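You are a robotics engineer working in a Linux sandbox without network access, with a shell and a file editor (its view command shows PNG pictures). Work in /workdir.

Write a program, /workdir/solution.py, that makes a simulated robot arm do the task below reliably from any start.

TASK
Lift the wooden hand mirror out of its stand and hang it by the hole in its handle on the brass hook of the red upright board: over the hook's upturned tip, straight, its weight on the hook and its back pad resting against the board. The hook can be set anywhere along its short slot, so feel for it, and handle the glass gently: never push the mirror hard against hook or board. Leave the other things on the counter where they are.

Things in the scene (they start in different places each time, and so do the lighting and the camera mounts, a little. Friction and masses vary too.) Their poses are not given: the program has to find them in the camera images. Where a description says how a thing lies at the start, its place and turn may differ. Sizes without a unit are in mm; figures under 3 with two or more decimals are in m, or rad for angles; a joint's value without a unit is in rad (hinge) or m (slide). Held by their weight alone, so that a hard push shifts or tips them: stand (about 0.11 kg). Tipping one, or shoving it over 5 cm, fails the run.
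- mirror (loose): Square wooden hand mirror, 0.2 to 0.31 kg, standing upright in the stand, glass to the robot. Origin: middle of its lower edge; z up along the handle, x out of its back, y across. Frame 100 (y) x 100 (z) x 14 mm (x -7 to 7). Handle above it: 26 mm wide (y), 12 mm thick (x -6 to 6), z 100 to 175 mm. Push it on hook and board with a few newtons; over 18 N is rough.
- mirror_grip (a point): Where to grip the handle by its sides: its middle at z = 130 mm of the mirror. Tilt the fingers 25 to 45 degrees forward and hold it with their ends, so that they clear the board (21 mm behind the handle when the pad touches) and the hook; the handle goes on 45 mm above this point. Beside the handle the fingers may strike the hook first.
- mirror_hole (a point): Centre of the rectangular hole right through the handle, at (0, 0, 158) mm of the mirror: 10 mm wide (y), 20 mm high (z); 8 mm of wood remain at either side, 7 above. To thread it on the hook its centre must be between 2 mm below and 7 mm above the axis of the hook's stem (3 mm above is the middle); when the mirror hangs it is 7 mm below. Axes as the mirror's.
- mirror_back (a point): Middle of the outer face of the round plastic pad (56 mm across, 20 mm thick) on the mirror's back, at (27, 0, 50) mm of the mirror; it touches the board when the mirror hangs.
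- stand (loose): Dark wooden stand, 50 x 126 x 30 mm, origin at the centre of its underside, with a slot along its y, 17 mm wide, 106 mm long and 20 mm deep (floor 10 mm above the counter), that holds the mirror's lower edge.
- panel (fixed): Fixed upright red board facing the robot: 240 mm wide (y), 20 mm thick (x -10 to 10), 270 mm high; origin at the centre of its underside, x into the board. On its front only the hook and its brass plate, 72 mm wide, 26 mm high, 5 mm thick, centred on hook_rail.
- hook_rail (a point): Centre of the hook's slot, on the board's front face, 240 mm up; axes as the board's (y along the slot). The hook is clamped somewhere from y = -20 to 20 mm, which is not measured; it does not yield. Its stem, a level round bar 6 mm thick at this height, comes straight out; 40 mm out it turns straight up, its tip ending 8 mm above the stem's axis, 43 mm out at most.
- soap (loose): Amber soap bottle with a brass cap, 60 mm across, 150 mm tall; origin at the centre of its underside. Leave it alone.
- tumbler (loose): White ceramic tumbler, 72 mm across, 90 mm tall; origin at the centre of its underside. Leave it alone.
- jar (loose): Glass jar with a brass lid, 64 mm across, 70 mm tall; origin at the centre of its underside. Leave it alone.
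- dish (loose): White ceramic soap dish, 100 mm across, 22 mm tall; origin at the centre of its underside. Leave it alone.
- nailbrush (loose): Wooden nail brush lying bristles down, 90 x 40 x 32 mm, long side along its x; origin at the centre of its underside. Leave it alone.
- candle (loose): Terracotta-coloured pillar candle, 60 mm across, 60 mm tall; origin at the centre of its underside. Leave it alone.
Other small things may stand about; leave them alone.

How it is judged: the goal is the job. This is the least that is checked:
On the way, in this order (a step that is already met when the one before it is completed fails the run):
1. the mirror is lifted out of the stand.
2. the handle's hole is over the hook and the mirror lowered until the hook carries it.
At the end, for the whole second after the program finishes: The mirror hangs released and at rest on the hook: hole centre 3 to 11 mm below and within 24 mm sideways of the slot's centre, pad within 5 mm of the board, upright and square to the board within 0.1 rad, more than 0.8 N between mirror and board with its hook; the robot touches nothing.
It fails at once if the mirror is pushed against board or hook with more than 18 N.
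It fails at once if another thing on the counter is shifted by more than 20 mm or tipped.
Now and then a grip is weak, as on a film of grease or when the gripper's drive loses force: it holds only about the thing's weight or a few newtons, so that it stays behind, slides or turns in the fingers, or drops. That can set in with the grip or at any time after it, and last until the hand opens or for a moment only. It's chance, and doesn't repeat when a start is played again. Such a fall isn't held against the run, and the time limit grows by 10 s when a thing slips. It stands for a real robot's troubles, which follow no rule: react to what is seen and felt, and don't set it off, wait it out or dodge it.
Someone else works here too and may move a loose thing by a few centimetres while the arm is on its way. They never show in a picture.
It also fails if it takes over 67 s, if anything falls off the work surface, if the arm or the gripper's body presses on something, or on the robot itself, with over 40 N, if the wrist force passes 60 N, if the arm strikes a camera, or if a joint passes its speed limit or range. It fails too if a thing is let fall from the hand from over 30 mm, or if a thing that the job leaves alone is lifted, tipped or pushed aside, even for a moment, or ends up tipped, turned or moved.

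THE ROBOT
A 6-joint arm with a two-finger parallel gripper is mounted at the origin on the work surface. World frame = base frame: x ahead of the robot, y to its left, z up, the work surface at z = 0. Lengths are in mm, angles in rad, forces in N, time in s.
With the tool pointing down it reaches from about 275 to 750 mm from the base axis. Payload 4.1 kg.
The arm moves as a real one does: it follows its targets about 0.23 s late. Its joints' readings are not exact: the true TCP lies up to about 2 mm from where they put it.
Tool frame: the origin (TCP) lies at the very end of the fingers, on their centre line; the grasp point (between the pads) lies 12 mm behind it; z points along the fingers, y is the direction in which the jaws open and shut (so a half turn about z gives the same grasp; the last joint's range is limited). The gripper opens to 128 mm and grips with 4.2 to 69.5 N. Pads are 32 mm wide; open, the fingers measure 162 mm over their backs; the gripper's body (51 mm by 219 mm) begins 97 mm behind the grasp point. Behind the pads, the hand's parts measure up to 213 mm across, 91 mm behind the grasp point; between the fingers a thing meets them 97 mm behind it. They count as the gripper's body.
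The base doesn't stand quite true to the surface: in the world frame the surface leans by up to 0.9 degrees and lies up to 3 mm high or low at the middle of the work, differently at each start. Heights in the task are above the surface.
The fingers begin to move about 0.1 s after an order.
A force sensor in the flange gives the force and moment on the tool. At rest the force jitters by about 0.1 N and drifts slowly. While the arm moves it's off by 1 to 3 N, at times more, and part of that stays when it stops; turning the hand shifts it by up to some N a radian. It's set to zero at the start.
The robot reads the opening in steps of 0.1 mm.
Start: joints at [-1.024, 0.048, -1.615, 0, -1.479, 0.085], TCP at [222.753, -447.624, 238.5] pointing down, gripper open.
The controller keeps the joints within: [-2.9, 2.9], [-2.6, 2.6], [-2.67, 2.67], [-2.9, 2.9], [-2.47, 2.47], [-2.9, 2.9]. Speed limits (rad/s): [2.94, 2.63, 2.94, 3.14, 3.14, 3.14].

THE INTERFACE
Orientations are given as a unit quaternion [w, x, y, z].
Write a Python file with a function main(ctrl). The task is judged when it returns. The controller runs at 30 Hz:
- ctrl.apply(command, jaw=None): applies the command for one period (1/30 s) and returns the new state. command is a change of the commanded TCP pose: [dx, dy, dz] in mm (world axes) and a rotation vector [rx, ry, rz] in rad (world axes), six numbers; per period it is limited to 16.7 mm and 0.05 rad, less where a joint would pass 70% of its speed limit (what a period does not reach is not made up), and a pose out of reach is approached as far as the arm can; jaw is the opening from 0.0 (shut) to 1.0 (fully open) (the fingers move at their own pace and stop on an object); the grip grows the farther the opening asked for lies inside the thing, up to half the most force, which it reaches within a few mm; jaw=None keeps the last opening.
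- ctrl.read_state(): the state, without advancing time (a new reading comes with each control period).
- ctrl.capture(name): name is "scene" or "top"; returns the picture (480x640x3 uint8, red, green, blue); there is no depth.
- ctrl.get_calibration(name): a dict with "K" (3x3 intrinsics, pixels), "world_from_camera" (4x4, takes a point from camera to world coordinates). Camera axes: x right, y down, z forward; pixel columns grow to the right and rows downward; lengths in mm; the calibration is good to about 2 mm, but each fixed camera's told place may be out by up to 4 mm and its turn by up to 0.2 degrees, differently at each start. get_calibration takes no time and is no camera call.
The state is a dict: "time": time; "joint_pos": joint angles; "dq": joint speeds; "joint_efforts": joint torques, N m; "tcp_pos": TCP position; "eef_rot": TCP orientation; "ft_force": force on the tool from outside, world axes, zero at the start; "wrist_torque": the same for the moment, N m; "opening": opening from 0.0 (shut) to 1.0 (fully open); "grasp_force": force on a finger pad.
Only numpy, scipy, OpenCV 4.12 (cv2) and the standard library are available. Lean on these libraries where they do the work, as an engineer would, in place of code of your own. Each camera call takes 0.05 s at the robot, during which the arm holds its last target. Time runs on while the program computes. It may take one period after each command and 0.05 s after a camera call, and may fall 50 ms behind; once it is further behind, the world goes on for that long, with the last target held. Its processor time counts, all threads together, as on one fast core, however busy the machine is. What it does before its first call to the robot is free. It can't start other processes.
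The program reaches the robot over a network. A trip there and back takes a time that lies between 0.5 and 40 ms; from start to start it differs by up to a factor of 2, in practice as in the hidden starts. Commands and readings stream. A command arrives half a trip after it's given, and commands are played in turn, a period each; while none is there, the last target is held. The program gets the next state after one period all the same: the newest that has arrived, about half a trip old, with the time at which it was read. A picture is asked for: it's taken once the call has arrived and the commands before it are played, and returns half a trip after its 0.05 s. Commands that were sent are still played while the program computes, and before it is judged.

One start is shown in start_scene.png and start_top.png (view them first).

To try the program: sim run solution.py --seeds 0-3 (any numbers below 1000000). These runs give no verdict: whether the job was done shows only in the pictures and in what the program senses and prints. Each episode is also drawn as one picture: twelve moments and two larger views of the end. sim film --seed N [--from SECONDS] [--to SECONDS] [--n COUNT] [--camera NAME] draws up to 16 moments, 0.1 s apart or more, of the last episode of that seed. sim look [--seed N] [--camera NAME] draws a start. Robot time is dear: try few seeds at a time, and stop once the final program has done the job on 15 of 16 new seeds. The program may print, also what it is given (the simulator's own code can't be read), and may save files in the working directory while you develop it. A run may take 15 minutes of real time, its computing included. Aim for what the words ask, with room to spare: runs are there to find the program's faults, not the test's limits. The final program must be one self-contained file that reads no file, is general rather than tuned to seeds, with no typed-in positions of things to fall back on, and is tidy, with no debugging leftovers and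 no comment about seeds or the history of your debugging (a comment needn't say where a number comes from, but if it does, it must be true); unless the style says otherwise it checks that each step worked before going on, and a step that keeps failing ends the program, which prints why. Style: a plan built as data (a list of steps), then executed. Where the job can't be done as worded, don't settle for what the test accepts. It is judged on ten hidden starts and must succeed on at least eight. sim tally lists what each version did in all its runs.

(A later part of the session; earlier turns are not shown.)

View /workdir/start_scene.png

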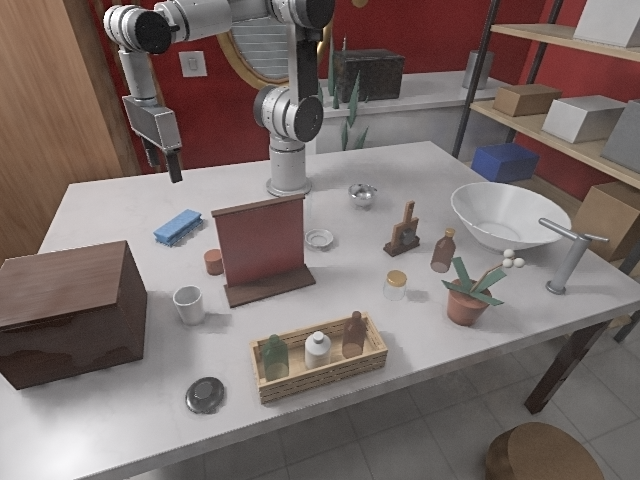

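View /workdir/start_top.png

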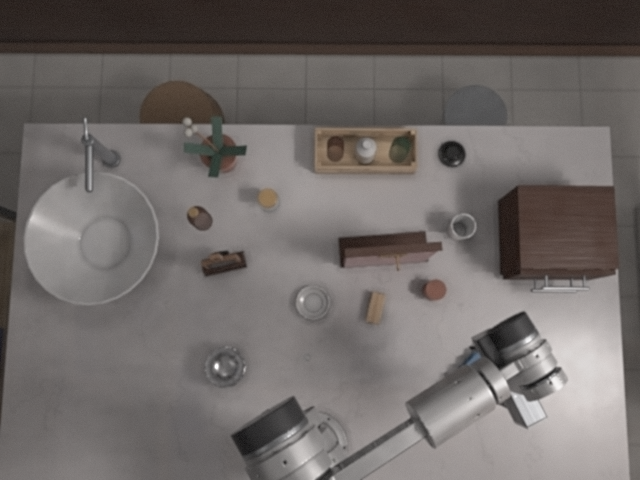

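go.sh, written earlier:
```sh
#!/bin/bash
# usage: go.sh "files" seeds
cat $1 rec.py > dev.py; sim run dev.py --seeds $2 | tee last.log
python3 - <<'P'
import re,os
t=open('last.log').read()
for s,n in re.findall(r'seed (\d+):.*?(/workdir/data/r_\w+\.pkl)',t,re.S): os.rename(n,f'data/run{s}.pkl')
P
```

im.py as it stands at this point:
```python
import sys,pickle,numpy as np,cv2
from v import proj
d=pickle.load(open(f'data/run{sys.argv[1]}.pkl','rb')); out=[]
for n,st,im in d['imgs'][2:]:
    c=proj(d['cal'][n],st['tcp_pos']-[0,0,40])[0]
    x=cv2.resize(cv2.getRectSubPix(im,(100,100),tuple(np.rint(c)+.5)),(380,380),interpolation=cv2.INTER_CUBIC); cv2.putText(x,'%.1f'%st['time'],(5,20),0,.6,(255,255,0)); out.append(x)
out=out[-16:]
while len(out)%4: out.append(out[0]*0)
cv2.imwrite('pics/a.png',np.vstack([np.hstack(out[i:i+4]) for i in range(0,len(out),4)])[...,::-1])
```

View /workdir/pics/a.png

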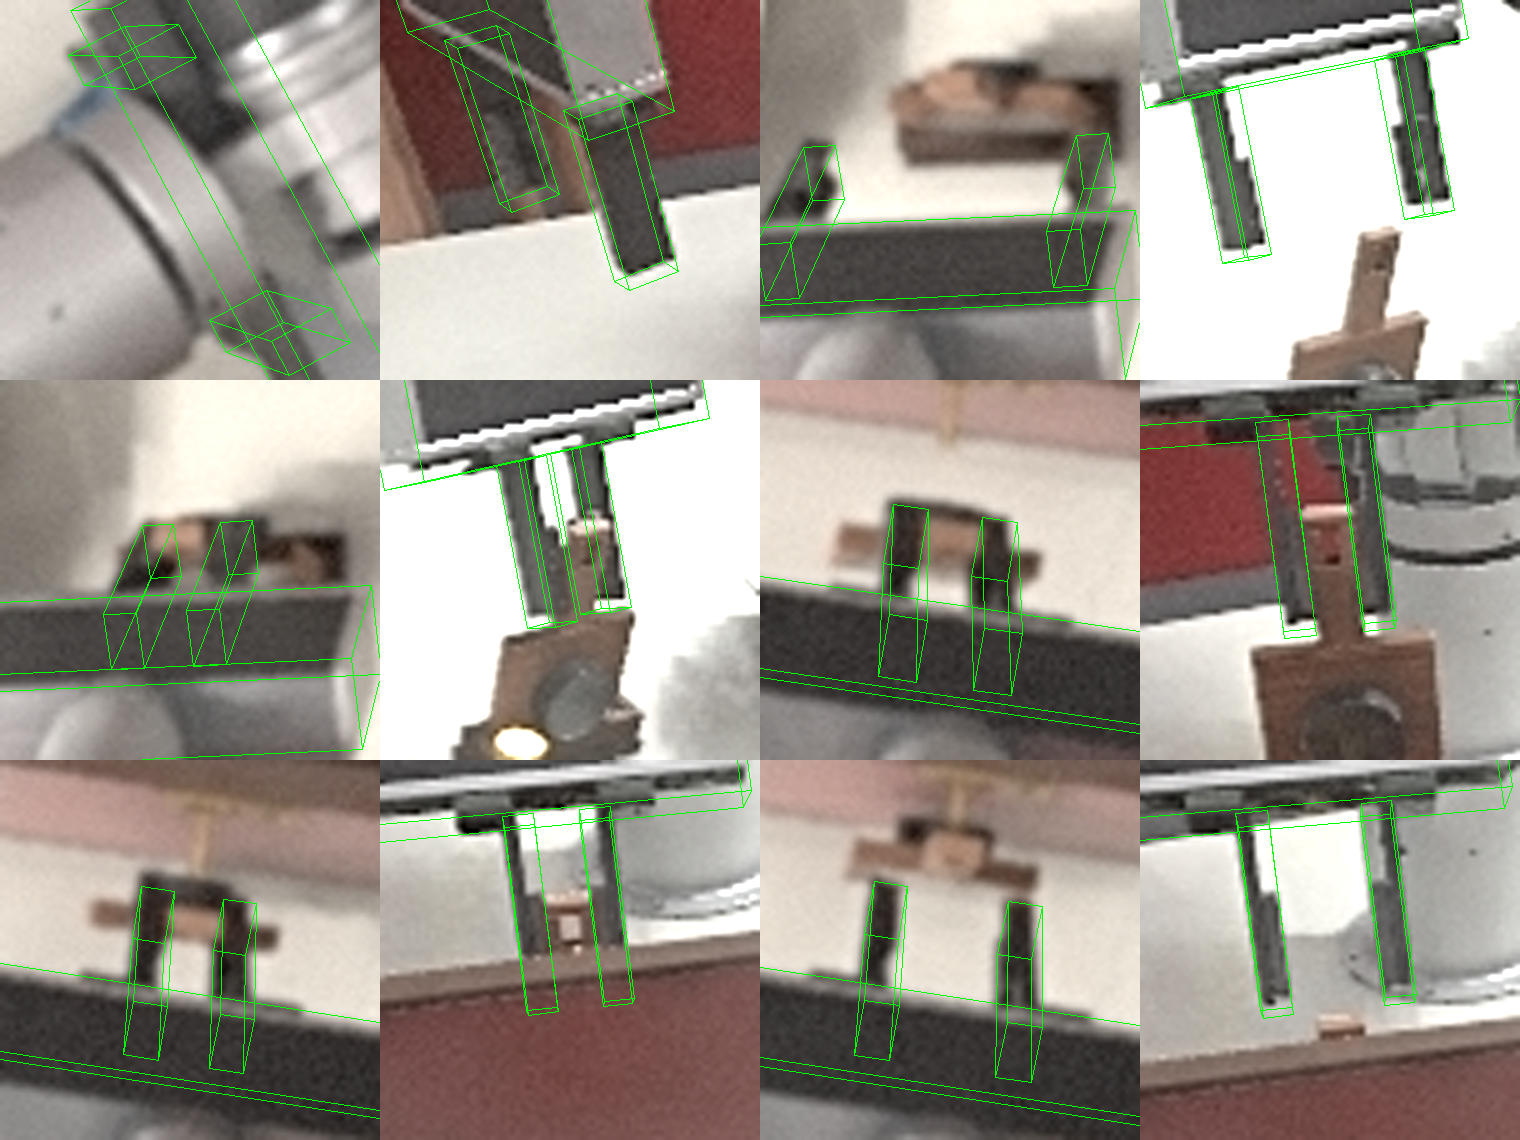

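```bash
cd /workdir; cat > solution.py <<'E'
"""Lift the hand mirror out of its stand and hang it on the hook of the red board.

Things are found by fitting drawn solid models to both cameras' pictures; the fingers
serve as the target that cancels the cameras' calibration error. The last millimetres
at hook and board are felt with the wrist sensor. The job is the list PLAN at the end.
Units: mm, rad, s, N, N m.
"""
from collections import namedtuple

import cv2
import numpy as np
from scipy.spatial.transform import Rotation

cv2.setNumThreads(1)


class StepFailed(Exception):
    """A step did not work; the plan says where to take the job up again."""


class JobFailed(Exception):
    """Something happened that no step of the plan can put right."""


# ---------------------------------------------------------------- geometry

def pose(position, yaw=0.0, pitch=0.0, roll=0.0):
    T = np.eye(4)
    T[:3, :3] = Rotation.from_euler("ZYX", [yaw, pitch, roll]).as_matrix()
    T[:3, 3] = position
    return T


def transform(T, points):
    return np.asarray(points, float) @ T[:3, :3].T + T[:3, 3]


def local(T, points):
    """World points in the frame T."""
    return (np.asarray(points, float) - T[:3, 3]) @ T[:3, :3]


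def difference(goal, start):
    """Shift and rotation vector, in world axes, that lead from one pose to another."""
    turn = Rotation.from_matrix(goal[:3, :3] @ start[:3, :3].T).as_rotvec()
    return goal[:3, 3] - start[:3, 3], turn


def lattice(xs, ys, zs):
    return [(x, y, z) for x in xs for y in ys for z in zs]


class Solid:
    """A convex prism along x, from its anticlockwise outline in (y, z)."""

    def __init__(self, x0, x1, outline):
        n = len(outline)
        self.corners = np.array([(x, y, z) for x in (x0, x1) for y, z in outline], float)
        self.faces = [list(range(n))[::-1], list(range(n, 2 * n))]
        self.faces += [[i, (i + 1) % n, n + (i + 1) % n, n + i] for i in range(n)]
        a, b, c = (self.corners[[face[k] for face in self.faces]] for k in range(3))
        self.normals = np.cross(b - a, c - b)
        self.levels = np.sum(self.normals * a, axis=1)
        self.shades = [0, 1] + [2 + 4 * i // n for i in range(n)]  # six colours a solid


def box(x0, x1, y0, y1, z0, z1):
    return Solid(x0, x1, [(y0, z0), (y1, z0), (y1, z1), (y0, z1)])


def disc(x0, x1, z, radius):
    angles = np.arange(12) * np.pi / 6
    return Solid(x0, x1, list(zip(radius * np.cos(angles), z + radius * np.sin(angles))))


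# In the board's frame.
FACE_X = -10.0
HOOK_Z = 240.0
FOOT = box(-10, 80, -130, 130, 0, 10)
PANEL_FRONT = box(-10, 10, -120, 120, 0, 262)
PANEL_BACK = box(-10, 10, -120, 120, 10, 262)
PLATE = box(-15, -10, -36, 36, 227, 253)
CAP = box(-10, 12, -125, 125, 262, 270)

# In the mirror's frame.
HOLE = np.array([0.0, 0.0, 158.0])
GRIP_POINT = np.array([-2.0, 0.0, 130.0])
HANDLE_WIDTH = 26.0
SLOT_FLOOR = 10.0
STAND = box(-25, 25, -63, 63, -10, 20)
FRAME = box(-7, 7, -50, 50, 0, 100)
FRAME_IN_STAND = box(-7, 7, -50, 50, 20, 100)
GLASS = box(-7.1, -7, -42, 42, 20, 92)
PAD = disc(7, 27, 50, 28.5)
HANDLE = box(-6, 6, -13, 13, 100, 175)
GRIP = pose(GRIP_POINT, 0, -np.radians(33), np.pi) @ pose((0, 0, 12))  # the TCP's pose

# In the tool's frame.
HAND_BODY = box(-26, 26, -110, 110, -200, -103)

# Distances of the handle's middle plane from the board's face.
GAP_START = 57.0   # clear of the hook
GAP_TIP = 49.0     # the handle's back is level with the hook's tip
GAP_INSIDE = 42.0  # the tip is well inside the hole
GAP_SEATED = 25.5  # the pad touches the board, at the lean below
LEAN = 0.02        # handle towards the board, so that the weight holds the pad against it


def board_parts(T, view):
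    """Solids with their poses, in the order in which they are drawn for this view."""
    front = local(T, view.eye)[0] < 0
    return [(T, s) for s in ([FOOT, PANEL_FRONT, PLATE, CAP] if front else [FOOT, PANEL_BACK, CAP])]


def mirror_parts(T, view, in_stand=False):
    frame = FRAME_IN_STAND if in_stand else FRAME
    body = [PAD, frame, GLASS] if local(T, view.eye)[0] < 0 else [frame, PAD]
    return [(T, s) for s in [STAND] * in_stand + body + [HANDLE]]


def finger_parts(T, opening, view):
    y = opening / 2
    solids = [box(-16, 16, -y - 16, -y - 7, -105, 0), box(-16, 16, -y - 7, -y, -56, 0),
              box(-16, 16, y, y + 7, -56, 0), box(-16, 16, y + 7, y + 16, -105, 0)]
    return [(T, s) for s in (solids if local(T, view.eye)[1] > 0 else solids[::-1])]


def between(mirror, fingers):
    """Drawing order for a handle that lies between the far and the near finger."""
    return mirror[:-1] + fingers[:2] + mirror[-1:] + fingers[2:]


def in_hand(tcp, slip):
    """The mirror's pose, given its slip in the fingers: along its x, along its z, pitch."""
    moved = pose(GRIP_POINT + (slip[0], 0, slip[1]), 0, slip[2]) @ pose(-GRIP_POINT)
    return tcp @ np.linalg.inv(GRIP) @ moved


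# ---------------------------------------------------------------- seeing

LENS_BLUR = {"top": 0.9, "scene": 0.5}  # pixels
SEARCH_AREA = (200.0, -600.0, 850.0, 600.0)  # x and y limits of the counter ahead of the arm
GRID = 4.0
SUBPIXELS = 4


class View:
    """One camera's picture and projection."""

    def __init__(self, name, image, calibration):
        T = np.asarray(calibration["world_from_camera"], float)
        self.image = image.astype(np.float32)
        self.eye = T[:3, 3]
        self.P = np.asarray(calibration["K"], float) @ np.linalg.inv(T)[:3]
        self.blur = LENS_BLUR[name]

    def project(self, points):
        p = points @ self.P[:, :3].T + self.P[:, 3]
        return p[..., :2] / p[..., 2:]

    def darkness(self):
        blue = self.image[..., 2]
        around = cv2.morphologyEx(cv2.blur(blue, (3, 3)), cv2.MORPH_CLOSE, np.ones((41, 41), np.uint8))
        return np.clip((0.8 - blue / (around + 1)) / 0.3, 0, 1)

    def redness(self):
        r, g, b = cv2.split(cv2.blur(self.image, (3, 3)))
        return np.clip(((r - 2 * g + b) / (r + 10) - 0.1) / 0.1, 0, 1)

    def woodiness(self):
        r, _, b = cv2.split(self.image)
        return np.clip(((r - b) / (r + 10) - 0.1) / 0.12, 0, 1)


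def search(cues, area=SEARCH_AREA):
    """The (x, y, yaw) on the counter that suits the cues best, and its score.

    A cue is (view, feature picture, points of the thing, weight).
    """
    margin = 50
    yaws = np.linspace(-0.6, 0.6, 21)
    turns = [pose((0, 0, 0), yaw) for yaw in yaws]
    nx, ny = int((area[2] - area[0]) / GRID), int((area[3] - area[1]) / GRID)
    score = np.zeros((len(yaws), ny, nx), np.float32)
    for view, feature, points, weight in cues:
        points = np.array(points, float)
        for z in np.unique(points[:, 2]):
            plane = [[GRID, 0, area[0] - margin * GRID], [0, GRID, area[1] - margin * GRID], [0, 0, z], [0, 0, 1]]
            flat = cv2.warpPerspective(feature, view.P @ plane, (nx + 2 * margin, ny + 2 * margin),
                                       flags=cv2.INTER_LINEAR | cv2.WARP_INVERSE_MAP)
            flat *= weight / len(points)
            for layer, turn in zip(score, turns):
                cells = np.rint(transform(turn, points[points[:, 2] == z]) / GRID).astype(int) + margin
                for i, j, _ in cells:
                    layer += flat[j:j + ny, i:i + nx]
    k, j, i = np.unravel_index(score.argmax(), score.shape)
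    return (area[0] + i * GRID, area[1] + j * GRID, yaws[k]), float(score.max())


def search_board(top, scene):
    red, dark = scene.redness(), top.darkness()
    ys, zs = np.linspace(-112, 112, 7), (25, 100, 175, 250)
    return search([(scene, red, lattice([10], ys, zs), 1),
                   (scene, red, lattice([10], (-135, 135), zs) + lattice([10], ys[1::2], (-5, 285)), -1),
                   (top, dark, lattice((-5, 7), ys, [270]), 1),
                   (top, dark, lattice([-22], ys, [0]), -1)])


def search_stand(top, scene, area=SEARCH_AREA):
    dark, wood = top.darkness(), scene.woodiness()
    ys, zs = np.linspace(-56, 56, 6), (125, 150, 175)
    return search([(top, dark, lattice((-19, 0, 19), ys, [30]), 1),
                   (top, dark, lattice((-38, 42), ys, [30]) + lattice((-15, 0, 15), (-78, 78), [30]), -1),
                   (top, top.woodiness(), lattice([0], (-40, -20, 0, 20, 40), [110]), 0.3),
                   (scene, wood, lattice([0], (-6, 6), zs), 0.3),
                   (scene, wood, lattice([0], (-28, 28), zs), -0.3)], area)


class Patch:
    """The piece of a picture around some solids, with the colours to draw them in."""

    def __init__(self, view, parts, covers, blur, shift):
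        self.view, self.blur = view, np.hypot(view.blur, blur)
        pixels = np.vstack([view.project(transform(T, s.corners)) for T, s in parts]) + shift
        border = 7 + int(2 * blur)
        extent = np.array(view.image.shape[1::-1])
        self.origin = np.clip(pixels.min(0).astype(int) - border, 0, extent - 8)
        end = np.clip(pixels.max(0).astype(int) + border, self.origin + 8, extent)
        self.size = tuple(int(n) for n in end - self.origin)
        raw = view.image[self.origin[1]:end[1], self.origin[0]:end[0]]
        self.seen = cv2.GaussianBlur(raw, (0, 0), blur) if blur else raw

        labels = self.labels(parts, shift)
        filled = self.shrink((labels > 0).astype(np.float32))
        covered = self.shrink((self.labels(covers, shift) > 0).astype(np.float32)) > 0.03
        free = ((filled < 0.02) & ~covered).astype(np.float32)[..., None]
        known = np.dstack([raw * free, free])
        known = cv2.GaussianBlur(known, (0, 0), 1.5 + blur) + 1e-3 * cv2.blur(known, (25, 25))
        self.background = known[..., :3] / (known[..., 3:] + 1e-9)
        self.used = (filled > 0.002) & ~covered
        self.visible = filled[self.used].sum() > 30
        self.colours = np.zeros((256, 1, 4), np.uint8)
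        if self.visible:
            self.fit_colours(labels, self.seen - self.background * (1 - filled[..., None]), blur)

    def fit_colours(self, labels, foreground, blur):
        """Robust least-squares colour of each face, drawn towards its solid's mean colour."""
        faces = np.flatnonzero(np.bincount(labels.ravel())[1:]) + 1
        A = np.stack([self.shrink((labels == f).astype(np.float32))[self.used] for f in faces], 1)
        b = foreground[self.used]
        areas, solid, eye = A.sum(0), (faces - 1) // 6, np.eye(len(faces))
        share = (solid[:, None] == solid) * areas + 1e-6
        apart = eye - share / share.sum(1, keepdims=True)
        tie = apart.T @ (apart * (1 + (0.03 + 0.3 * blur) * areas)[:, None]) + 0.3 * eye
        weighted = A.T
        for _ in range(3):
            colours = np.linalg.solve(weighted @ A + tie, weighted @ b + 0.3 * b.sum(0) / areas.sum())
            weighted = A.T / (1 + np.mean((b - A @ colours) ** 2, axis=1) / 30 ** 2)
        self.colours[faces, 0, :3] = np.clip(np.rint(colours), 0, 255)
        self.colours[faces, 0, 3] = 255

    def labels(self, parts, shift):
        labels = np.zeros((self.size[1] * SUBPIXELS, self.size[0] * SUBPIXELS), np.uint8)
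        for k, (T, solid) in enumerate(parts):
            pixels = self.view.project(transform(T, solid.corners)) + shift - self.origin
            pixels = np.rint(((pixels + 0.5) * SUBPIXELS - 0.5) * 16).astype(np.int32)
            for f in np.flatnonzero(solid.normals @ local(T, self.view.eye) > solid.levels):
                cv2.fillConvexPoly(labels, pixels[solid.faces[f]], 1 + 6 * k + solid.shades[f], shift=4)
        return labels

    def shrink(self, fine):
        coarse = cv2.resize(fine, self.size, interpolation=cv2.INTER_AREA).astype(np.float32)
        return cv2.GaussianBlur(coarse, (0, 0), self.blur)

    def draw(self, parts, shift):
        """The colours that the used pixels would have with the solids placed like this."""
        drawn = self.shrink(cv2.LUT(cv2.merge([self.labels(parts, shift)] * 4), self.colours))[self.used]
        return drawn[:, :3] + self.background[self.used] * (1 - drawn[:, 3:] / 255)


Fit = namedtuple("Fit", "values shifts match")
COARSE = (2.5, 2.0, 1.5, 1.5)
FINE = (0.8, 0.8, 0.8, 0, 0, 0, 0, 0)


def fit(views, model, start, spread, step, shifts, slack, covers=lambda view: [], blurs=COARSE + FINE):
    """Adjust the values of model(values, view) until its drawing looks like the pictures.

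    Each camera's error is a shift in pixels, fitted too. spread and slack say how far values
    and shifts may be from where they start; step is the values' finite difference.
    covers(view) are solids in the way. The match runs up to 1 for a perfect likeness.
    """
    n = len(start)
    first = np.r_[start, np.ravel(shifts)]
    prior = 1 / np.r_[spread, np.full(2 * len(views), slack)] ** 2
    p = first.copy()
    for blur in blurs:
        H, g, matches = np.diag(prior), prior * (first - p), []
        for k, view in enumerate(views):
            own = [*range(n), n + 2 * k, n + 2 * k + 1]
            values, shift = p[:n], p[own[n:]]
            parts = model(values, view)
            patch = Patch(view, parts, covers(view), blur, shift)
            if not patch.visible:
                continue
            slopes = [(patch.draw(model(values + d, view), shift) - patch.draw(model(values - d, view), shift))
                      / (2 * d.sum()) for d in np.diag(step)]
            slopes += [patch.draw(parts, shift + d) - patch.draw(parts, shift - d) for d in np.eye(2) / 2]
            J = np.stack([slope.ravel() for slope in slopes], 1)
            error = patch.seen[patch.used] - patch.draw(parts, shift)
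            weights = np.repeat(1 / (1 + np.mean(error ** 2, axis=1) / 15 ** 2), 3) / error.size
            H[np.ix_(own, own)] += J.T @ (J * weights[:, None])
            g[own] += J.T @ (weights * error.ravel())
            matches.append(1 - np.abs(error).sum() / np.abs(patch.seen - patch.background)[patch.used].sum())
        p += 1.3 * np.linalg.solve(H, g)  # over-relaxed, as the fitted colours absorb part of each error
    return Fit(p[:n], p[n:].reshape(-1, 2), float(np.mean(matches)) if matches else 0.0)


def see_hook(top, board, shift):
    """The hook's y on the board: the yellow ridge in front of the plate. None if there is none."""
    ys, reach = np.arange(-36, 36.1, 0.25), 28
    points = np.array(lattice(np.arange(-46, -21, 2.0), ys, [HOOK_Z])).reshape(-1, len(ys), 3)
    pixels = (top.project(transform(board, points)) + shift).astype(np.float32)
    yellow = cv2.remap(top.image, pixels, None, cv2.INTER_CUBIC).mean(0) @ [0, 1, -1]
    ridge = yellow[reach:-reach] - (yellow[:-2 * reach] + yellow[2 * reach:]) / 2
    ridge = np.convolve(ridge, np.ones(17) / 17, "same")
    return float(ys[reach + ridge.argmax()]) if ridge.max() > 0.6 else None


# ---------------------------------------------------------------- moving and feeling

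RATE = 30
FULL_OPENING = 128.0
Touch = namedtuple("Touch", "tcp wrench")


class Arm:
    def __init__(self, ctrl):
        self.ctrl = ctrl
        self.state = ctrl.read_state()
        self.target = self.tcp
        self.holding = False

    @property
    def tcp(self):
        T = pose(self.state["tcp_pos"])
        T[:3, :3] = Rotation.from_quat(np.roll(self.state["eef_rot"], -1)).as_matrix()
        return T

    @property
    def opening(self):
        return self.state["opening"] * FULL_OPENING

    @property
    def wrench(self):
        return np.r_[self.state["ft_force"], self.state["wrist_torque"]]

    def look(self):
        return [View(name, self.ctrl.capture(name), self.ctrl.get_calibration(name)) for name in ("top", "scene")]

    def command(self, target, opening=None):
        jaw = None if opening is None else opening / FULL_OPENING
        self.state = self.ctrl.apply(np.concatenate(difference(target, self.target)), jaw)
        self.target = target
        if self.holding and self.opening < HANDLE_WIDTH / 2:
            raise JobFailed("the mirror dropped out of the fingers")

    def rest(self, seconds):
        """Hold still; returns the mean wrench."""
        readings = []
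        for _ in range(round(seconds * RATE)):
            self.command(self.target)
            readings.append(self.wrench)
        return np.mean(readings, axis=0)

    def jaws(self, opening, speed):
        periods = 1 + int(abs(opening - self.opening) / speed * RATE)
        for value in np.linspace(min(self.opening, FULL_OPENING), opening, periods + 1)[1:]:
            self.command(self.target, value)

    def move(self, goal):
        """A straight move with a minimum-jerk profile, gentler with the mirror in hand."""
        speed, acceleration = (300, 500) if self.holding else (380, 900)
        start = self.target
        shift, turn = difference(goal, start)
        length = np.linalg.norm(shift)
        seconds = max(1.875 * length / speed, np.sqrt(5.8 * length / acceleration), 2.2 * np.linalg.norm(turn), 0.2)
        for u in np.linspace(0, 1, int(seconds * RATE) + 2)[1:]:
            u = u ** 3 * (10 - 15 * u + 6 * u ** 2)
            target = pose(start[:3, 3] + u * shift)
            target[:3, :3] = Rotation.from_rotvec(u * turn).as_matrix() @ start[:3, :3]
            self.command(target)

    def arrive(self, goal):
        """Move, come to rest, and make up for what the controller left out on the way."""
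        for _ in range(3):
            self.move(goal)
            self.rest(0.4)
            shift, turn = difference(goal, self.tcp)
            if np.linalg.norm(shift) < 2 and np.linalg.norm(turn) < 0.01:
                return
            self.rest(0.3)
            self.target = self.tcp
        raise JobFailed(f"the arm cannot reach {np.round(goal[:3, 3])}")

    def feel(self, direction, distance, speed, signal):
        """Creep along a line until signal(change of wrench) passes 1 and stays there.

        Returns where the touch began and the wrench it built up, after easing back to that
        place; None if the way was free.
        """
        readings = [self.rest(0.2)] * 18
        start = self.target[:3, 3]
        while (self.tcp[:3, 3] - start) @ direction < distance:
            ahead = distance + 1.5 - (self.target[:3, 3] - start) @ direction
            if ahead < 0:
                break
            astray = self.tcp[:3, 3] - start
            astray -= direction * (astray @ direction)
            self.command(pose(direction * speed / RATE - 0.04 * astray) @ self.target)
            readings.append(self.wrench)
            unloaded = np.mean(readings[-18:-9], axis=0)  # trails behind, to follow the sensor's drift
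            change = np.mean(readings[-2:], axis=0) - unloaded
            if signal(change) > 1 or np.linalg.norm(change[:3]) > 4:
                where = self.tcp
                lead = (self.target[:3, 3] - where[:3, 3]) @ direction
                self.command(pose(-direction * lead / 2) @ self.target)
                self.rest(0.2)
                change = self.rest(0.3) - unloaded
                if signal(change) > 1 or np.linalg.norm(change[:3]) > 4:
                    self.command(pose(-direction * lead / 2) @ self.target)
                    return Touch(where, change)
        return None


# ---------------------------------------------------------------- the job's steps

POSE_STEP = (1.5, 1.5, 1.5, 0.02)  # finite differences of x, y, z and yaw
GOOD_MATCH = 0.65


class Job:
    def __init__(self, ctrl):
        self.arm = Arm(ctrl)
        self.shifts = np.zeros((2, 2))  # the two cameras' errors, pixels
        self.board_values = None        # x, y, z, yaw
        self.mirror_values = None       # the same for the mirror in its stand
        self.slip = np.zeros(3)         # as for in_hand
        self.hook_y = None
        self.aim = np.zeros(2)          # felt correction to the hook's y and z
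        self.height_tries = 0

    @property
    def board(self):
        return pose(self.board_values[:3], self.board_values[3])

    @property
    def mirror(self):
        return pose(self.mirror_values[:3], self.mirror_values[3])

    def covers(self, view):
        """What may stand between a camera and the mirror."""
        behind = local(self.board, view.eye)[0] > 0
        return [(self.arm.tcp, HAND_BODY)] + (board_parts(self.board, view) if behind else [(self.board, CAP)])

    def hand_for(self, gap, y, z):
        """The TCP pose that puts the hole at y and z of the board, this far from its face."""
        mirror = self.board @ pose((FACE_X - gap, y, z), 0, LEAN) @ pose(-HOLE)
        return mirror @ np.linalg.inv(in_hand(np.eye(4), self.slip))

    def hole_at(self, tcp):
        """The hole's gap to the board's face, and its y and z there."""
        x, y, z = local(self.board, transform(in_hand(tcp, self.slip), HOLE))
        return FACE_X - x, y, z

    def fit_standing_mirror(self, views, start):
        """Fit mirror and fingers together, which places the mirror relative to the hand."""
        fingers = {view: finger_parts(self.arm.tcp, self.arm.opening, view) for view in views}
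        return fit(views, lambda p, view: between(mirror_parts(pose(p[:3], p[3]), view, True), fingers[view]),
                   start, (20, 20, 4, 0.3), POSE_STEP, self.shifts, 2.0, self.covers, COARSE[2:] + FINE)

    def fit_held_mirror(self, views, start, blurs):
        tcp = self.arm.tcp
        fingers = {view: finger_parts(tcp, self.arm.opening, view) for view in views}
        return fit(views, lambda p, view: between(mirror_parts(in_hand(tcp, p), view), fingers[view]),
                   start, (3, 15, 0.1), (1.5, 1.5, 0.02), self.shifts, 1.0, self.covers, blurs)

    def survey(self):
        views = self.arm.look()
        (x, y, yaw), _ = search_board(*views)
        board = fit(views, lambda p, view: board_parts(pose(p[:3], p[3]), view),
                    (x, y, 0, yaw), (20, 20, 2.5, 0.2), POSE_STEP, self.shifts, 1.0, blurs=COARSE + FINE[1:5])
        if board.match < GOOD_MATCH:
            raise StepFailed("the board is not to be seen")
        self.board_values, self.shifts = board.values, board.shifts
        self.hook_y = see_hook(views[0], self.board, self.shifts[0])
        if self.hook_y is None:
            raise StepFailed("the hook is not to be seen")
        (x, y, yaw), score = search_stand(*views)
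        print("DBG survey", board, self.hook_y, x, y, yaw, score)
        if score < 0.8:
            raise StepFailed("the mirror is not to be seen in its stand")
        self.mirror_values = np.array([x, y, SLOT_FLOOR, yaw])

    def cross_over(self):
        above = self.mirror @ pose((-50, 0, 185)) @ GRIP
        self.arm.move(pose((0, 0, max(0, above[2, 3] - self.arm.target[2, 3]))) @ self.arm.target)
        self.arm.move(above)

    def sight_mirror(self):
        self.arm.jaws(FULL_OPENING, 250)
        self.arm.arrive(self.mirror @ pose((-50, 0, 75)) @ GRIP)
        views = self.arm.look()
        x, y, z, _ = self.mirror_values
        (x, y, yaw), score = search_stand(*views, (x - 90, y - 90, x + 90, y + 90))
        found = self.fit_standing_mirror(views, (x, y, z, yaw))
        print("DBG sight", found, score)
        if found.match < GOOD_MATCH:
            raise StepFailed("the mirror is not to be seen in its stand")
        moved = np.linalg.norm(found.values[:2] - self.mirror_values[:2])
        self.mirror_values, self.shifts = found.values, found.shifts
        if moved > 20:
            raise StepFailed(f"the mirror has been moved by {moved:.0f} mm")

    def straddle_handle(self):
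        self.arm.command(self.arm.target, 100)
        self.arm.arrive(self.mirror @ GRIP)
        found = self.fit_standing_mirror(self.arm.look(), self.mirror_values)
        print("DBG straddle", found)
        if found.match < GOOD_MATCH or np.linalg.norm(found.values[:3] - self.mirror_values[:3]) > 6:
            raise StepFailed("the mirror is no longer where it was seen")

    def grip_handle(self):
        self.arm.jaws(44, 200)
        self.arm.jaws(20, 30)
        self.arm.jaws(0, 300)
        self.arm.rest(0.3)
        if abs(self.arm.opening - HANDLE_WIDTH) > 2 or self.arm.state["grasp_force"] < 20:
            raise StepFailed(f"poor grip: {self.arm.opening:.1f} mm, {self.arm.state['grasp_force']:.1f} N")

    def take_weight(self):
        """Raise the mirror within its slot, where it can still be set down, and weigh it."""
        arm = self.arm
        gripped, unloaded = arm.target, arm.rest(0.2)
        arm.arrive(pose((0, 0, 12)) @ gripped)
        load = arm.rest(0.2) - unloaded
        print("DBG weight", load, arm.state["grasp_force"])
        if -load[2] < 1.0 or arm.state["grasp_force"] < 20:
            arm.move(gripped)
            arm.rest(0.3)
            raise StepFailed("the mirror did not come along")
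        arm.holding = True

    def carry(self):
        """Up over the things on the counter, then round the board's end to its front."""
        arm = self.arm
        arm.move(self.mirror @ pose((0, 0, 190)) @ GRIP)
        gap, y, _ = self.hole_at(arm.target)
        if gap < 70:
            arm.move(self.hand_for(80, max(min(y, 260), -260), 365))

    def sight_hook(self):
        """Hold the mirror where both cameras see it and the board, and measure both."""
        arm = self.arm
        arm.arrive(self.hand_for(100, self.hook_y, 380))
        views = arm.look()
        held = self.fit_held_mirror(views, self.slip, COARSE + FINE)
        print("DBG held", held)
        if held.match < GOOD_MATCH:
            raise StepFailed("the mirror is not to be seen in the hand")
        self.slip, self.shifts = held.values, held.shifts
        carried = in_hand(arm.tcp, self.slip)
        board = fit(views, lambda p, view: board_parts(pose(p[:3], p[3]), view), self.board_values,
                    (10, 10, 5, 0.05), POSE_STEP, self.shifts, 0.2,
                    lambda view: [(arm.tcp, HAND_BODY)] + mirror_parts(carried, view), FINE)
        print("DBG board", board)
        if board.match < GOOD_MATCH:
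            raise StepFailed("the board is not to be seen")
        self.board_values = board.values

    def line_up(self):
        self.arm.arrive(self.hand_for(GAP_START + 22, self.hook_y, HOOK_Z + 2.5))
        views = self.arm.look()
        held = self.fit_held_mirror(views, self.slip, FINE)
        hook_y = see_hook(views[0], self.board, held.shifts[0])
        print("DBG line", held, hook_y)
        if hook_y is not None and abs(hook_y - self.hook_y) < 6:
            self.hook_y = hook_y

    def enter_hole(self):
        arm, (ahead, across, _) = self.arm, self.board[:3, :3].T
        arm.arrive(self.hand_for(GAP_START, self.hook_y + self.aim[0], HOOK_Z + 2.5 + self.aim[1]))
        start = arm.target
        touch = arm.feel(ahead, GAP_START - GAP_INSIDE, 4, lambda w: w[3:] @ across / 0.12)
        if touch is None:
            return
        arm.move(start)
        # A push has no moment about its own lever, which tells how far to the side it acts.
        moment = touch.wrench[3:]
        lever = transform(in_hand(touch.tcp, self.slip), HOLE + (6, 0, 0)) - transform(touch.tcp, (0, 0, -227))
        aside = -(moment @ lever) / (moment @ across)
        print("DBG blocked", self.hole_at(touch.tcp), touch.wrench, aside)
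        if abs(aside) > 3:
            self.aim[0] += np.clip(aside, -3, 3)
        else:
            self.aim[1] = (5, -5, 9, -9, 0)[self.height_tries % 5]
            self.height_tries += 1
        raise StepFailed("the hook met the handle beside the hole")

    def centre_hook(self):
        """Touch the hook with both sides of the hole: this proves that it is inside."""
        arm, (ahead, across, _) = self.arm, self.board[:3, :3].T
        start, sides = arm.target, []
        axis = start[:3, 0]
        for sign in (1, -1):
            touch = arm.feel(sign * across, 6, 3, lambda w: -sign * (w[3:] @ axis) / 0.1)
            arm.move(start)
            arm.rest(0.2)
            if touch is None:
                raise StepFailed("the hook is not in the hole")
            sides.append((touch.tcp[:3, 3] - start[:3, 3]) @ across)
        print("DBG sides", np.array(sides))
        arm.arrive(pose(across * np.mean(sides)) @ start)

    def seat_pad(self):
        arm, (ahead, across, _) = self.arm, self.board[:3, :3].T
        touch = arm.feel(ahead, self.hole_at(arm.target)[0] - GAP_SEATED + 5, 5, lambda w: w[3:] @ across / 0.12)
        if touch is None:
            raise StepFailed("the pad does not meet the board")
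        print("DBG seat", np.array(self.hole_at(touch.tcp)), touch.wrench)
        if self.hole_at(touch.tcp)[0] > GAP_SEATED + 7:
            raise StepFailed("the mirror sticks short of the board")
        arm.rest(0.4)

    def lower_onto_hook(self):
        touch = self.arm.feel(np.array([0.0, 0.0, -1.0]), 18, 4, lambda w: w[2] / 1.8)
        if touch is None:
            raise StepFailed("the hook does not take the weight")
        print("DBG lower", np.array(self.hole_at(touch.tcp)), touch.wrench)
        self.arm.rest(0.3)

    def let_go(self):
        arm = self.arm
        arm.holding = False
        arm.command(arm.target, 20)
        arm.jaws(32, 15)
        arm.jaws(60, 150)
        arm.rest(0.2)
        if arm.opening < 50:
            raise StepFailed("the fingers do not open")
        arm.arrive(pose(-50 * self.board[:3, 0]) @ arm.target @ pose((0, 0, -70)))

    def check_hanging(self):
        views = self.arm.look()

        def model(p, view):
            hole = pose((FACE_X - p[0], p[1], HOOK_Z - 7), p[2], LEAN)
            return mirror_parts(self.board @ hole @ pose(-HOLE), view)

        expected = np.array([GAP_SEATED, self.hook_y + self.aim[0], 0])
        found = fit(views, model, expected, (10, 10, 0.2), (1.5, 1.5, 0.02), self.shifts, 0.2, self.covers, FINE)
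        print("DBG hang", found)
        if found.match < 0.5 or np.any(np.abs(found.values - expected) > (6, 6, 0.1)):
            raise StepFailed("the mirror is not seen hanging square on the hook")


# ---------------------------------------------------------------- the plan

Step = namedtuple("Step", "name action resume_at tries")

PLAN = [
    Step("survey", Job.survey, "survey", 3),
    Step("cross over", Job.cross_over, "cross over", 1),
    Step("sight mirror", Job.sight_mirror, "sight mirror", 4),
    Step("straddle handle", Job.straddle_handle, "sight mirror", 3),
    Step("grip handle", Job.grip_handle, "sight mirror", 3),
    Step("take weight", Job.take_weight, "sight mirror", 3),
    Step("carry", Job.carry, "carry", 1),
    Step("sight hook", Job.sight_hook, "sight hook", 3),
    Step("line up", Job.line_up, "sight hook", 3),
    Step("enter hole", Job.enter_hole, "enter hole", 7),
    Step("centre hook", Job.centre_hook, "enter hole", 2),
    Step("seat pad", Job.seat_pad, "centre hook", 2),
    Step("lower onto hook", Job.lower_onto_hook, "lower onto hook", 1),
    Step("let go", Job.let_go, "let go", 2),
    Step("check hanging", Job.check_hanging, "check hanging", 2),
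]


def main(ctrl):
    np.set_printoptions(precision=3, suppress=True, linewidth=200)  # DBG
    job = Job(ctrl)
    names = [step.name for step in PLAN]
    failures = dict.fromkeys(names, 0)
    index = 0
    while index < len(PLAN):
        step = PLAN[index]
        try:
            step.action(job)
            index += 1
        except (StepFailed, JobFailed) as reason:
            failures[step.name] += 1
            if isinstance(reason, JobFailed) or failures[step.name] >= step.tries:
                print(f"Gave up at '{step.name}': {reason}.")
                return
            print(f"'{step.name}' failed: {reason}; resuming at '{step.resume_at}'.")
            index = names.index(step.resume_at)
    print("The mirror hangs on the hook.")
E
./go.sh solution.py 1-3
```

```text
seed 1: ran (43.03 s, 2.06 s of it while the program computed)
  peaks (forces smoothed over 0.04 s; joint_speed as a share of its limit): {'wrist_N': 6.24, 'joint_speed': 0.42}
  printed:
    DBG survey Fit(values=array([ 631.938, -144.592,   -4.023,    0.135]), shifts=array([[-1.148, -0.005],
           [-1.46 ,  1.505]]), match=0.8421772718429565) -6.75 600.0 248.0 -0.05999999999999994 1.2924894094467163
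    DBG sight Fit(values=array([605.111, 245.19 ,   6.565,   0.036]), shifts=array([[-3.026,  2.389],
           [-0.574,  0.093]]), match=0.815287709236145) 1.3713589906692505
    DBG straddle Fit(values=array([604.04 , 246.492,   4.894,   0.084]), shifts=array([[-2.962,  2.314],
           [-0.447,  0.003]]), match=0.8157190084457397)
    DBG weight [-0.439  0.353 -3.16   0.071  0.347  0.007] 34.74348843097687
    DBG held Fit(values=array([1.852, 2.203, 0.055]), shifts=array([[-3.532,  2.464],
           [-0.031,  0.325]]), match=0.8972303867340088)
    DBG board Fit(values=array([ 638.429, -151.04 ,   -2.076,    0.134]), shifts=array([[-3.442,  2.404],
           [-0.018,  0.272]]), match=0.8368909358978271)
    DBG line Fit(values=array([ 1.16 , -2.827,  0.023]), shifts=array([[-3.06 ,  2.252],
           [ 0.038,  0.39 ]]), match=0.8359020948410034) -5.25
    DBG sides [ 1.06  -3.106]
    DBG seat [ 28.187  -6.099 243.1  ] [-1.774 -0.255 -0.185 -0.007  0.666  0.055]
    DBG lower [ 27.881  -5.877 234.893] [ 6.556  0.873 -1.024  0.091 -0.878 -0.02 ]
    DBG hang Fit(values=array([28.641, -8.123,  0.001]), shifts=array([[-3.542,  2.471],
           [-0.031,  0.325]]), match=0.7386696934700012)
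    The mirror hangs on the hook.
    /workdir/data/r_c8c28d.pkl
seed 2: ran (44.43 s, 1.89 s of it while the program computed)
  peaks (forces smoothed over 0.04 s; joint_speed as a share of its limit): {'wrist_N': 10.59, 'joint_speed': 0.4}
  printed:
    DBG survey Fit(values=array([ 560.672, -262.161,   -2.236,   -0.123]), shifts=array([[ 0.476, -1.328],
           [-0.137, -0.147]]), match=0.8837661743164062) 3.0 592.0 136.0 -0.12 1.482422113418579
    DBG sight Fit(values=array([586.643, 139.752,   8.543,  -0.104]), shifts=array([[-0.089, -1.414],
           [ 0.088, -0.315]]), match=0.8286798000335693) 1.4473868608474731
    DBG straddle Fit(values=array([588.524, 140.19 ,   7.539,  -0.108]), shifts=array([[-0.024, -1.444],
           [ 0.134, -0.895]]), match=0.8570314645767212)
    DBG weight [-0.32   0.11  -3.3   -0.165  0.342 -0.043] 34.69449698925018
    DBG held Fit(values=array([2.349, 2.303, 0.012]), shifts=array([[-0.465, -1.721],
           [ 0.831, -0.481]]), match=0.8644273281097412)
    DBG board Fit(values=array([ 559.437, -264.754,   -3.432,   -0.123]), shifts=array([[-0.416, -1.801],
           [ 0.846, -0.51 ]]), match=0.8904435634613037)
    DBG line Fit(values=array([ 4.048, -2.523,  0.008]), shifts=array([[-0.237, -1.284],
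           [ 0.913, -0.193]]), match=0.8238552808761597) 3.75
    DBG sides [ 0.754 -3.407]
    DBG seat [ 26.737   2.817 243.378] [-4.04   0.675 -0.045  0.09   0.91  -0.   ]
    DBG lower [ 26.699   2.954 231.26 ] [-6.116  2.175  8.821  0.234  0.193  0.162]
    DBG hang Fit(values=array([25.331,  2.382, -0.035]), shifts=array([[-0.466, -1.725],
           [ 0.831, -0.481]]), match=0.5872603058815002)
    The mirror hangs on the hook.
    /workdir/data/r_9e3c2c.pkl
seed 3: ran (50.55 s, 1.79 s of it while the program computed)
  peaks (forces smoothed over 0.04 s; joint_speed as a share of its limit): {'wrist_N': 8.04, 'joint_speed': 0.49}
  printed:
    DBG survey Fit(values=array([519.511, -93.507,  -0.538,   0.026]), shifts=array([[ 0.37 , -0.334],
           [ 0.116,  0.59 ]]), match=0.9015757441520691) -15.25 500.0 264.0 0.18000000000000005 1.4079320430755615
    DBG sight Fit(values=array([503.813, 268.309,   7.891,   0.13 ]), shifts=array([[ 1.263,  0.972],
           [-0.716,  0.18 ]]), match=0.8235089778900146) 1.3402256965637207
    DBG straddle Fit(values=array([503.103, 270.848,   6.496,   0.138]), shifts=array([[ 1.654,  0.686],
           [-0.849, -0.005]]), match=0.8531025648117065)
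    DBG weight [ 0.573  0.387 -3.511 -0.01   0.359  0.014] 34.75026547908783
    DBG held Fit(values=array([-0.011, -1.407,  0.002]), shifts=array([[ 1.253,  0.655],
           [-0.18 , -0.058]]), match=0.76558518409729)
    DBG board Fit(values=array([522.199, -91.851,  -1.026,   0.025]), shifts=array([[ 1.169,  0.578],
           [-0.282, -0.044]]), match=0.8961062431335449)
    DBG line Fit(values=array([0.168, 0.914, 0.007]), shifts=array([[ 1.226,  0.596],
           [-0.051,  0.124]]), match=0.7880914211273193) -15.0
    DBG blocked (np.float64(50.93217879215736), np.float64(-14.955209997644845), np.float64(242.33317989261786)) [-0.913  0.086 -0.883 -0.008  0.234 -0.005] -2.0968874843508982
    'enter hole' failed: the hook met the handle beside the hole; resuming at 'enter hole'.
    DBG blocked (np.float64(52.128276134433484), np.float64(-14.940497689417905), np.float64(247.36698489496627)) [-5.383 -0.059 -0.022  0.037  0.84   0.034] -1.9782940007172043
    'enter hole' failed: the hook met the handle beside the hole; resuming at 'enter hole'.
    DBG sides [ 1.127 -3.024]
    DBG seat [ 28.861 -15.696 238.128] [-3.951  0.777  0.28   0.105  0.925  0.091]
    DBG lower [ 28.821 -15.533 227.456] [-5.513  1.144  8.5    0.23   0.088  0.172]
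    DBG hang Fit(values=array([ 28.595, -15.259,  -0.008]), shifts=array([[ 1.267,  0.655],
           [-0.18 , -0.058]]), match=0.6969103813171387)
    The mirror hangs on the hook.
    /workdir/data/r_41c520.pkl
seed 1 drawn, picture: /workdir/pics/film_18_1.png
seed 2 drawn, picture: /workdir/pics/film_18_2.png
seed 3 drawn, picture: /workdir/pics/film_18_3.png
3 run
```

```bash
cd /workdir; cat > off.py <<'E'
import pickle, numpy as np, cv2, solution as S
from solution import *
np.set_printoptions(precision=3,suppress=True,linewidth=200)
class Fake:
    def __init__(s,seed):
        s.d=pickle.load(open(f'data/run{seed}.pkl','rb')); s.I=s.d['imgs']; s.k=0
    def read_state(s): return s.I[s.k][1]
    def get_calibration(s,n): return s.d['cal'][n]
    def capture(s,n): return s.I[s.k+(n=='scene')][2]
def at(j,k): j.arm.ctrl.k=k; j.arm.state=j.arm.ctrl.read_state(); return j.arm.look()
def show(views,parts,shifts,covers,w=250):
    o=[]
    for v,s in zip(views,shifts):
        P=Patch(v,parts(v),covers(v),0,s); d=P.seen.copy(); d[P.used]=P.draw(parts(v),s)
        o+=[cv2.resize(x,(w,300),interpolation=cv2.INTER_NEAREST) for x in (P.seen*1.5,d*1.5,128+3*(P.seen-d))]
    return np.clip(np.hstack(o),0,255).astype('u1')[...,::-1]
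if __name__=='__main__':
    ims=[]
    for s in range(4):
        j=Job(Fake(s)); j.survey()
        k=[i for i,x in enumerate(j.arm.ctrl.I) if x[1]['tcp_pos'][2]>320][0]
        V=at(j,k); h=j.fit_held_mirror(V,j.slip,COARSE+FINE); print(h); print(j.fit_held_mirror(V,j.slip,COARSE+FINE+(0,)*15))
        ims.append(show(V,lambda v:between(mirror_parts(in_hand(j.arm.tcp,h.values),v),finger_parts(j.arm.tcp,j.arm.opening,v)),h.shifts,j.covers))
    cv2.imwrite('pics/a.png',np.vstack(ims))
E
python3 off.py
```

View /workdir/pics/a.png

```text
DBG survey Fit(values=array([ 541.354, -209.228,    2.647,   -0.149]), shifts=array([[-0.318, -1.602],
       [-0.584, -1.07 ]]), match=0.895522952079773) 11.25 532.0 308.0 0.18000000000000005 1.3798632621765137
Fit(values=array([ 0.764, -0.024,  0.019]), shifts=array([[-0.942, -0.656],
       [ 0.078, -2.82 ]]), match=0.876284122467041)
Fit(values=array([ 0.75 , -0.372,  0.018]), shifts=array([[-1.   , -0.672],
       [ 0.061, -2.91 ]]), match=0.8784744739532471)
DBG survey Fit(values=array([ 631.938, -144.592,   -4.023,    0.135]), shifts=array([[-1.148, -0.005],
       [-1.46 ,  1.505]]), match=0.8421772718429565) -6.75 600.0 248.0 -0.05999999999999994 1.2924894094467163
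Fit(values=array([1.655, 2.484, 0.053]), shifts=array([[-3.404,  2.387],
       [ 0.003,  0.354]]), match=0.8942314386367798)
Fit(values=array([1.46 , 3.042, 0.045]), shifts=array([[-3.486,  2.411],
       [-0.059,  0.386]]), match=0.8965444564819336)
DBG survey Fit(values=array([ 560.672, -262.161,   -2.236,   -0.123]), shifts=array([[ 0.476, -1.328],
       [-0.137, -0.147]]), match=0.8837661743164062) 3.0 592.0 136.0 -0.12 1.482422113418579
Fit(values=array([2.35 , 2.239, 0.011]), shifts=array([[-0.512, -1.716],
       [ 0.892, -0.518]]), match=0.863795816898346)
Fit(values=array([2.416, 2.453, 0.012]), shifts=array([[-0.534, -1.692],
       [ 0.898, -0.531]]), match=0.8631542921066284)
DBG survey Fit(values=array([519.511, -93.507,  -0.538,   0.026]), shifts=array([[ 0.37 , -0.334],
       [ 0.116,  0.59 ]]), match=0.9015757441520691) -15.25 500.0 264.0 0.18000000000000005 1.4079320430755615
Fit(values=array([-0.849, -1.86 ,  0.   ]), shifts=array([[ 1.113,  0.304],
       [-0.051, -0.015]]), match=0.782543420791626)
Fit(values=array([-0.986, -1.61 ,  0.002]), shifts=array([[ 1.086,  0.256],
       [-0.038,  0.003]]), match=0.7843773365020752)
```

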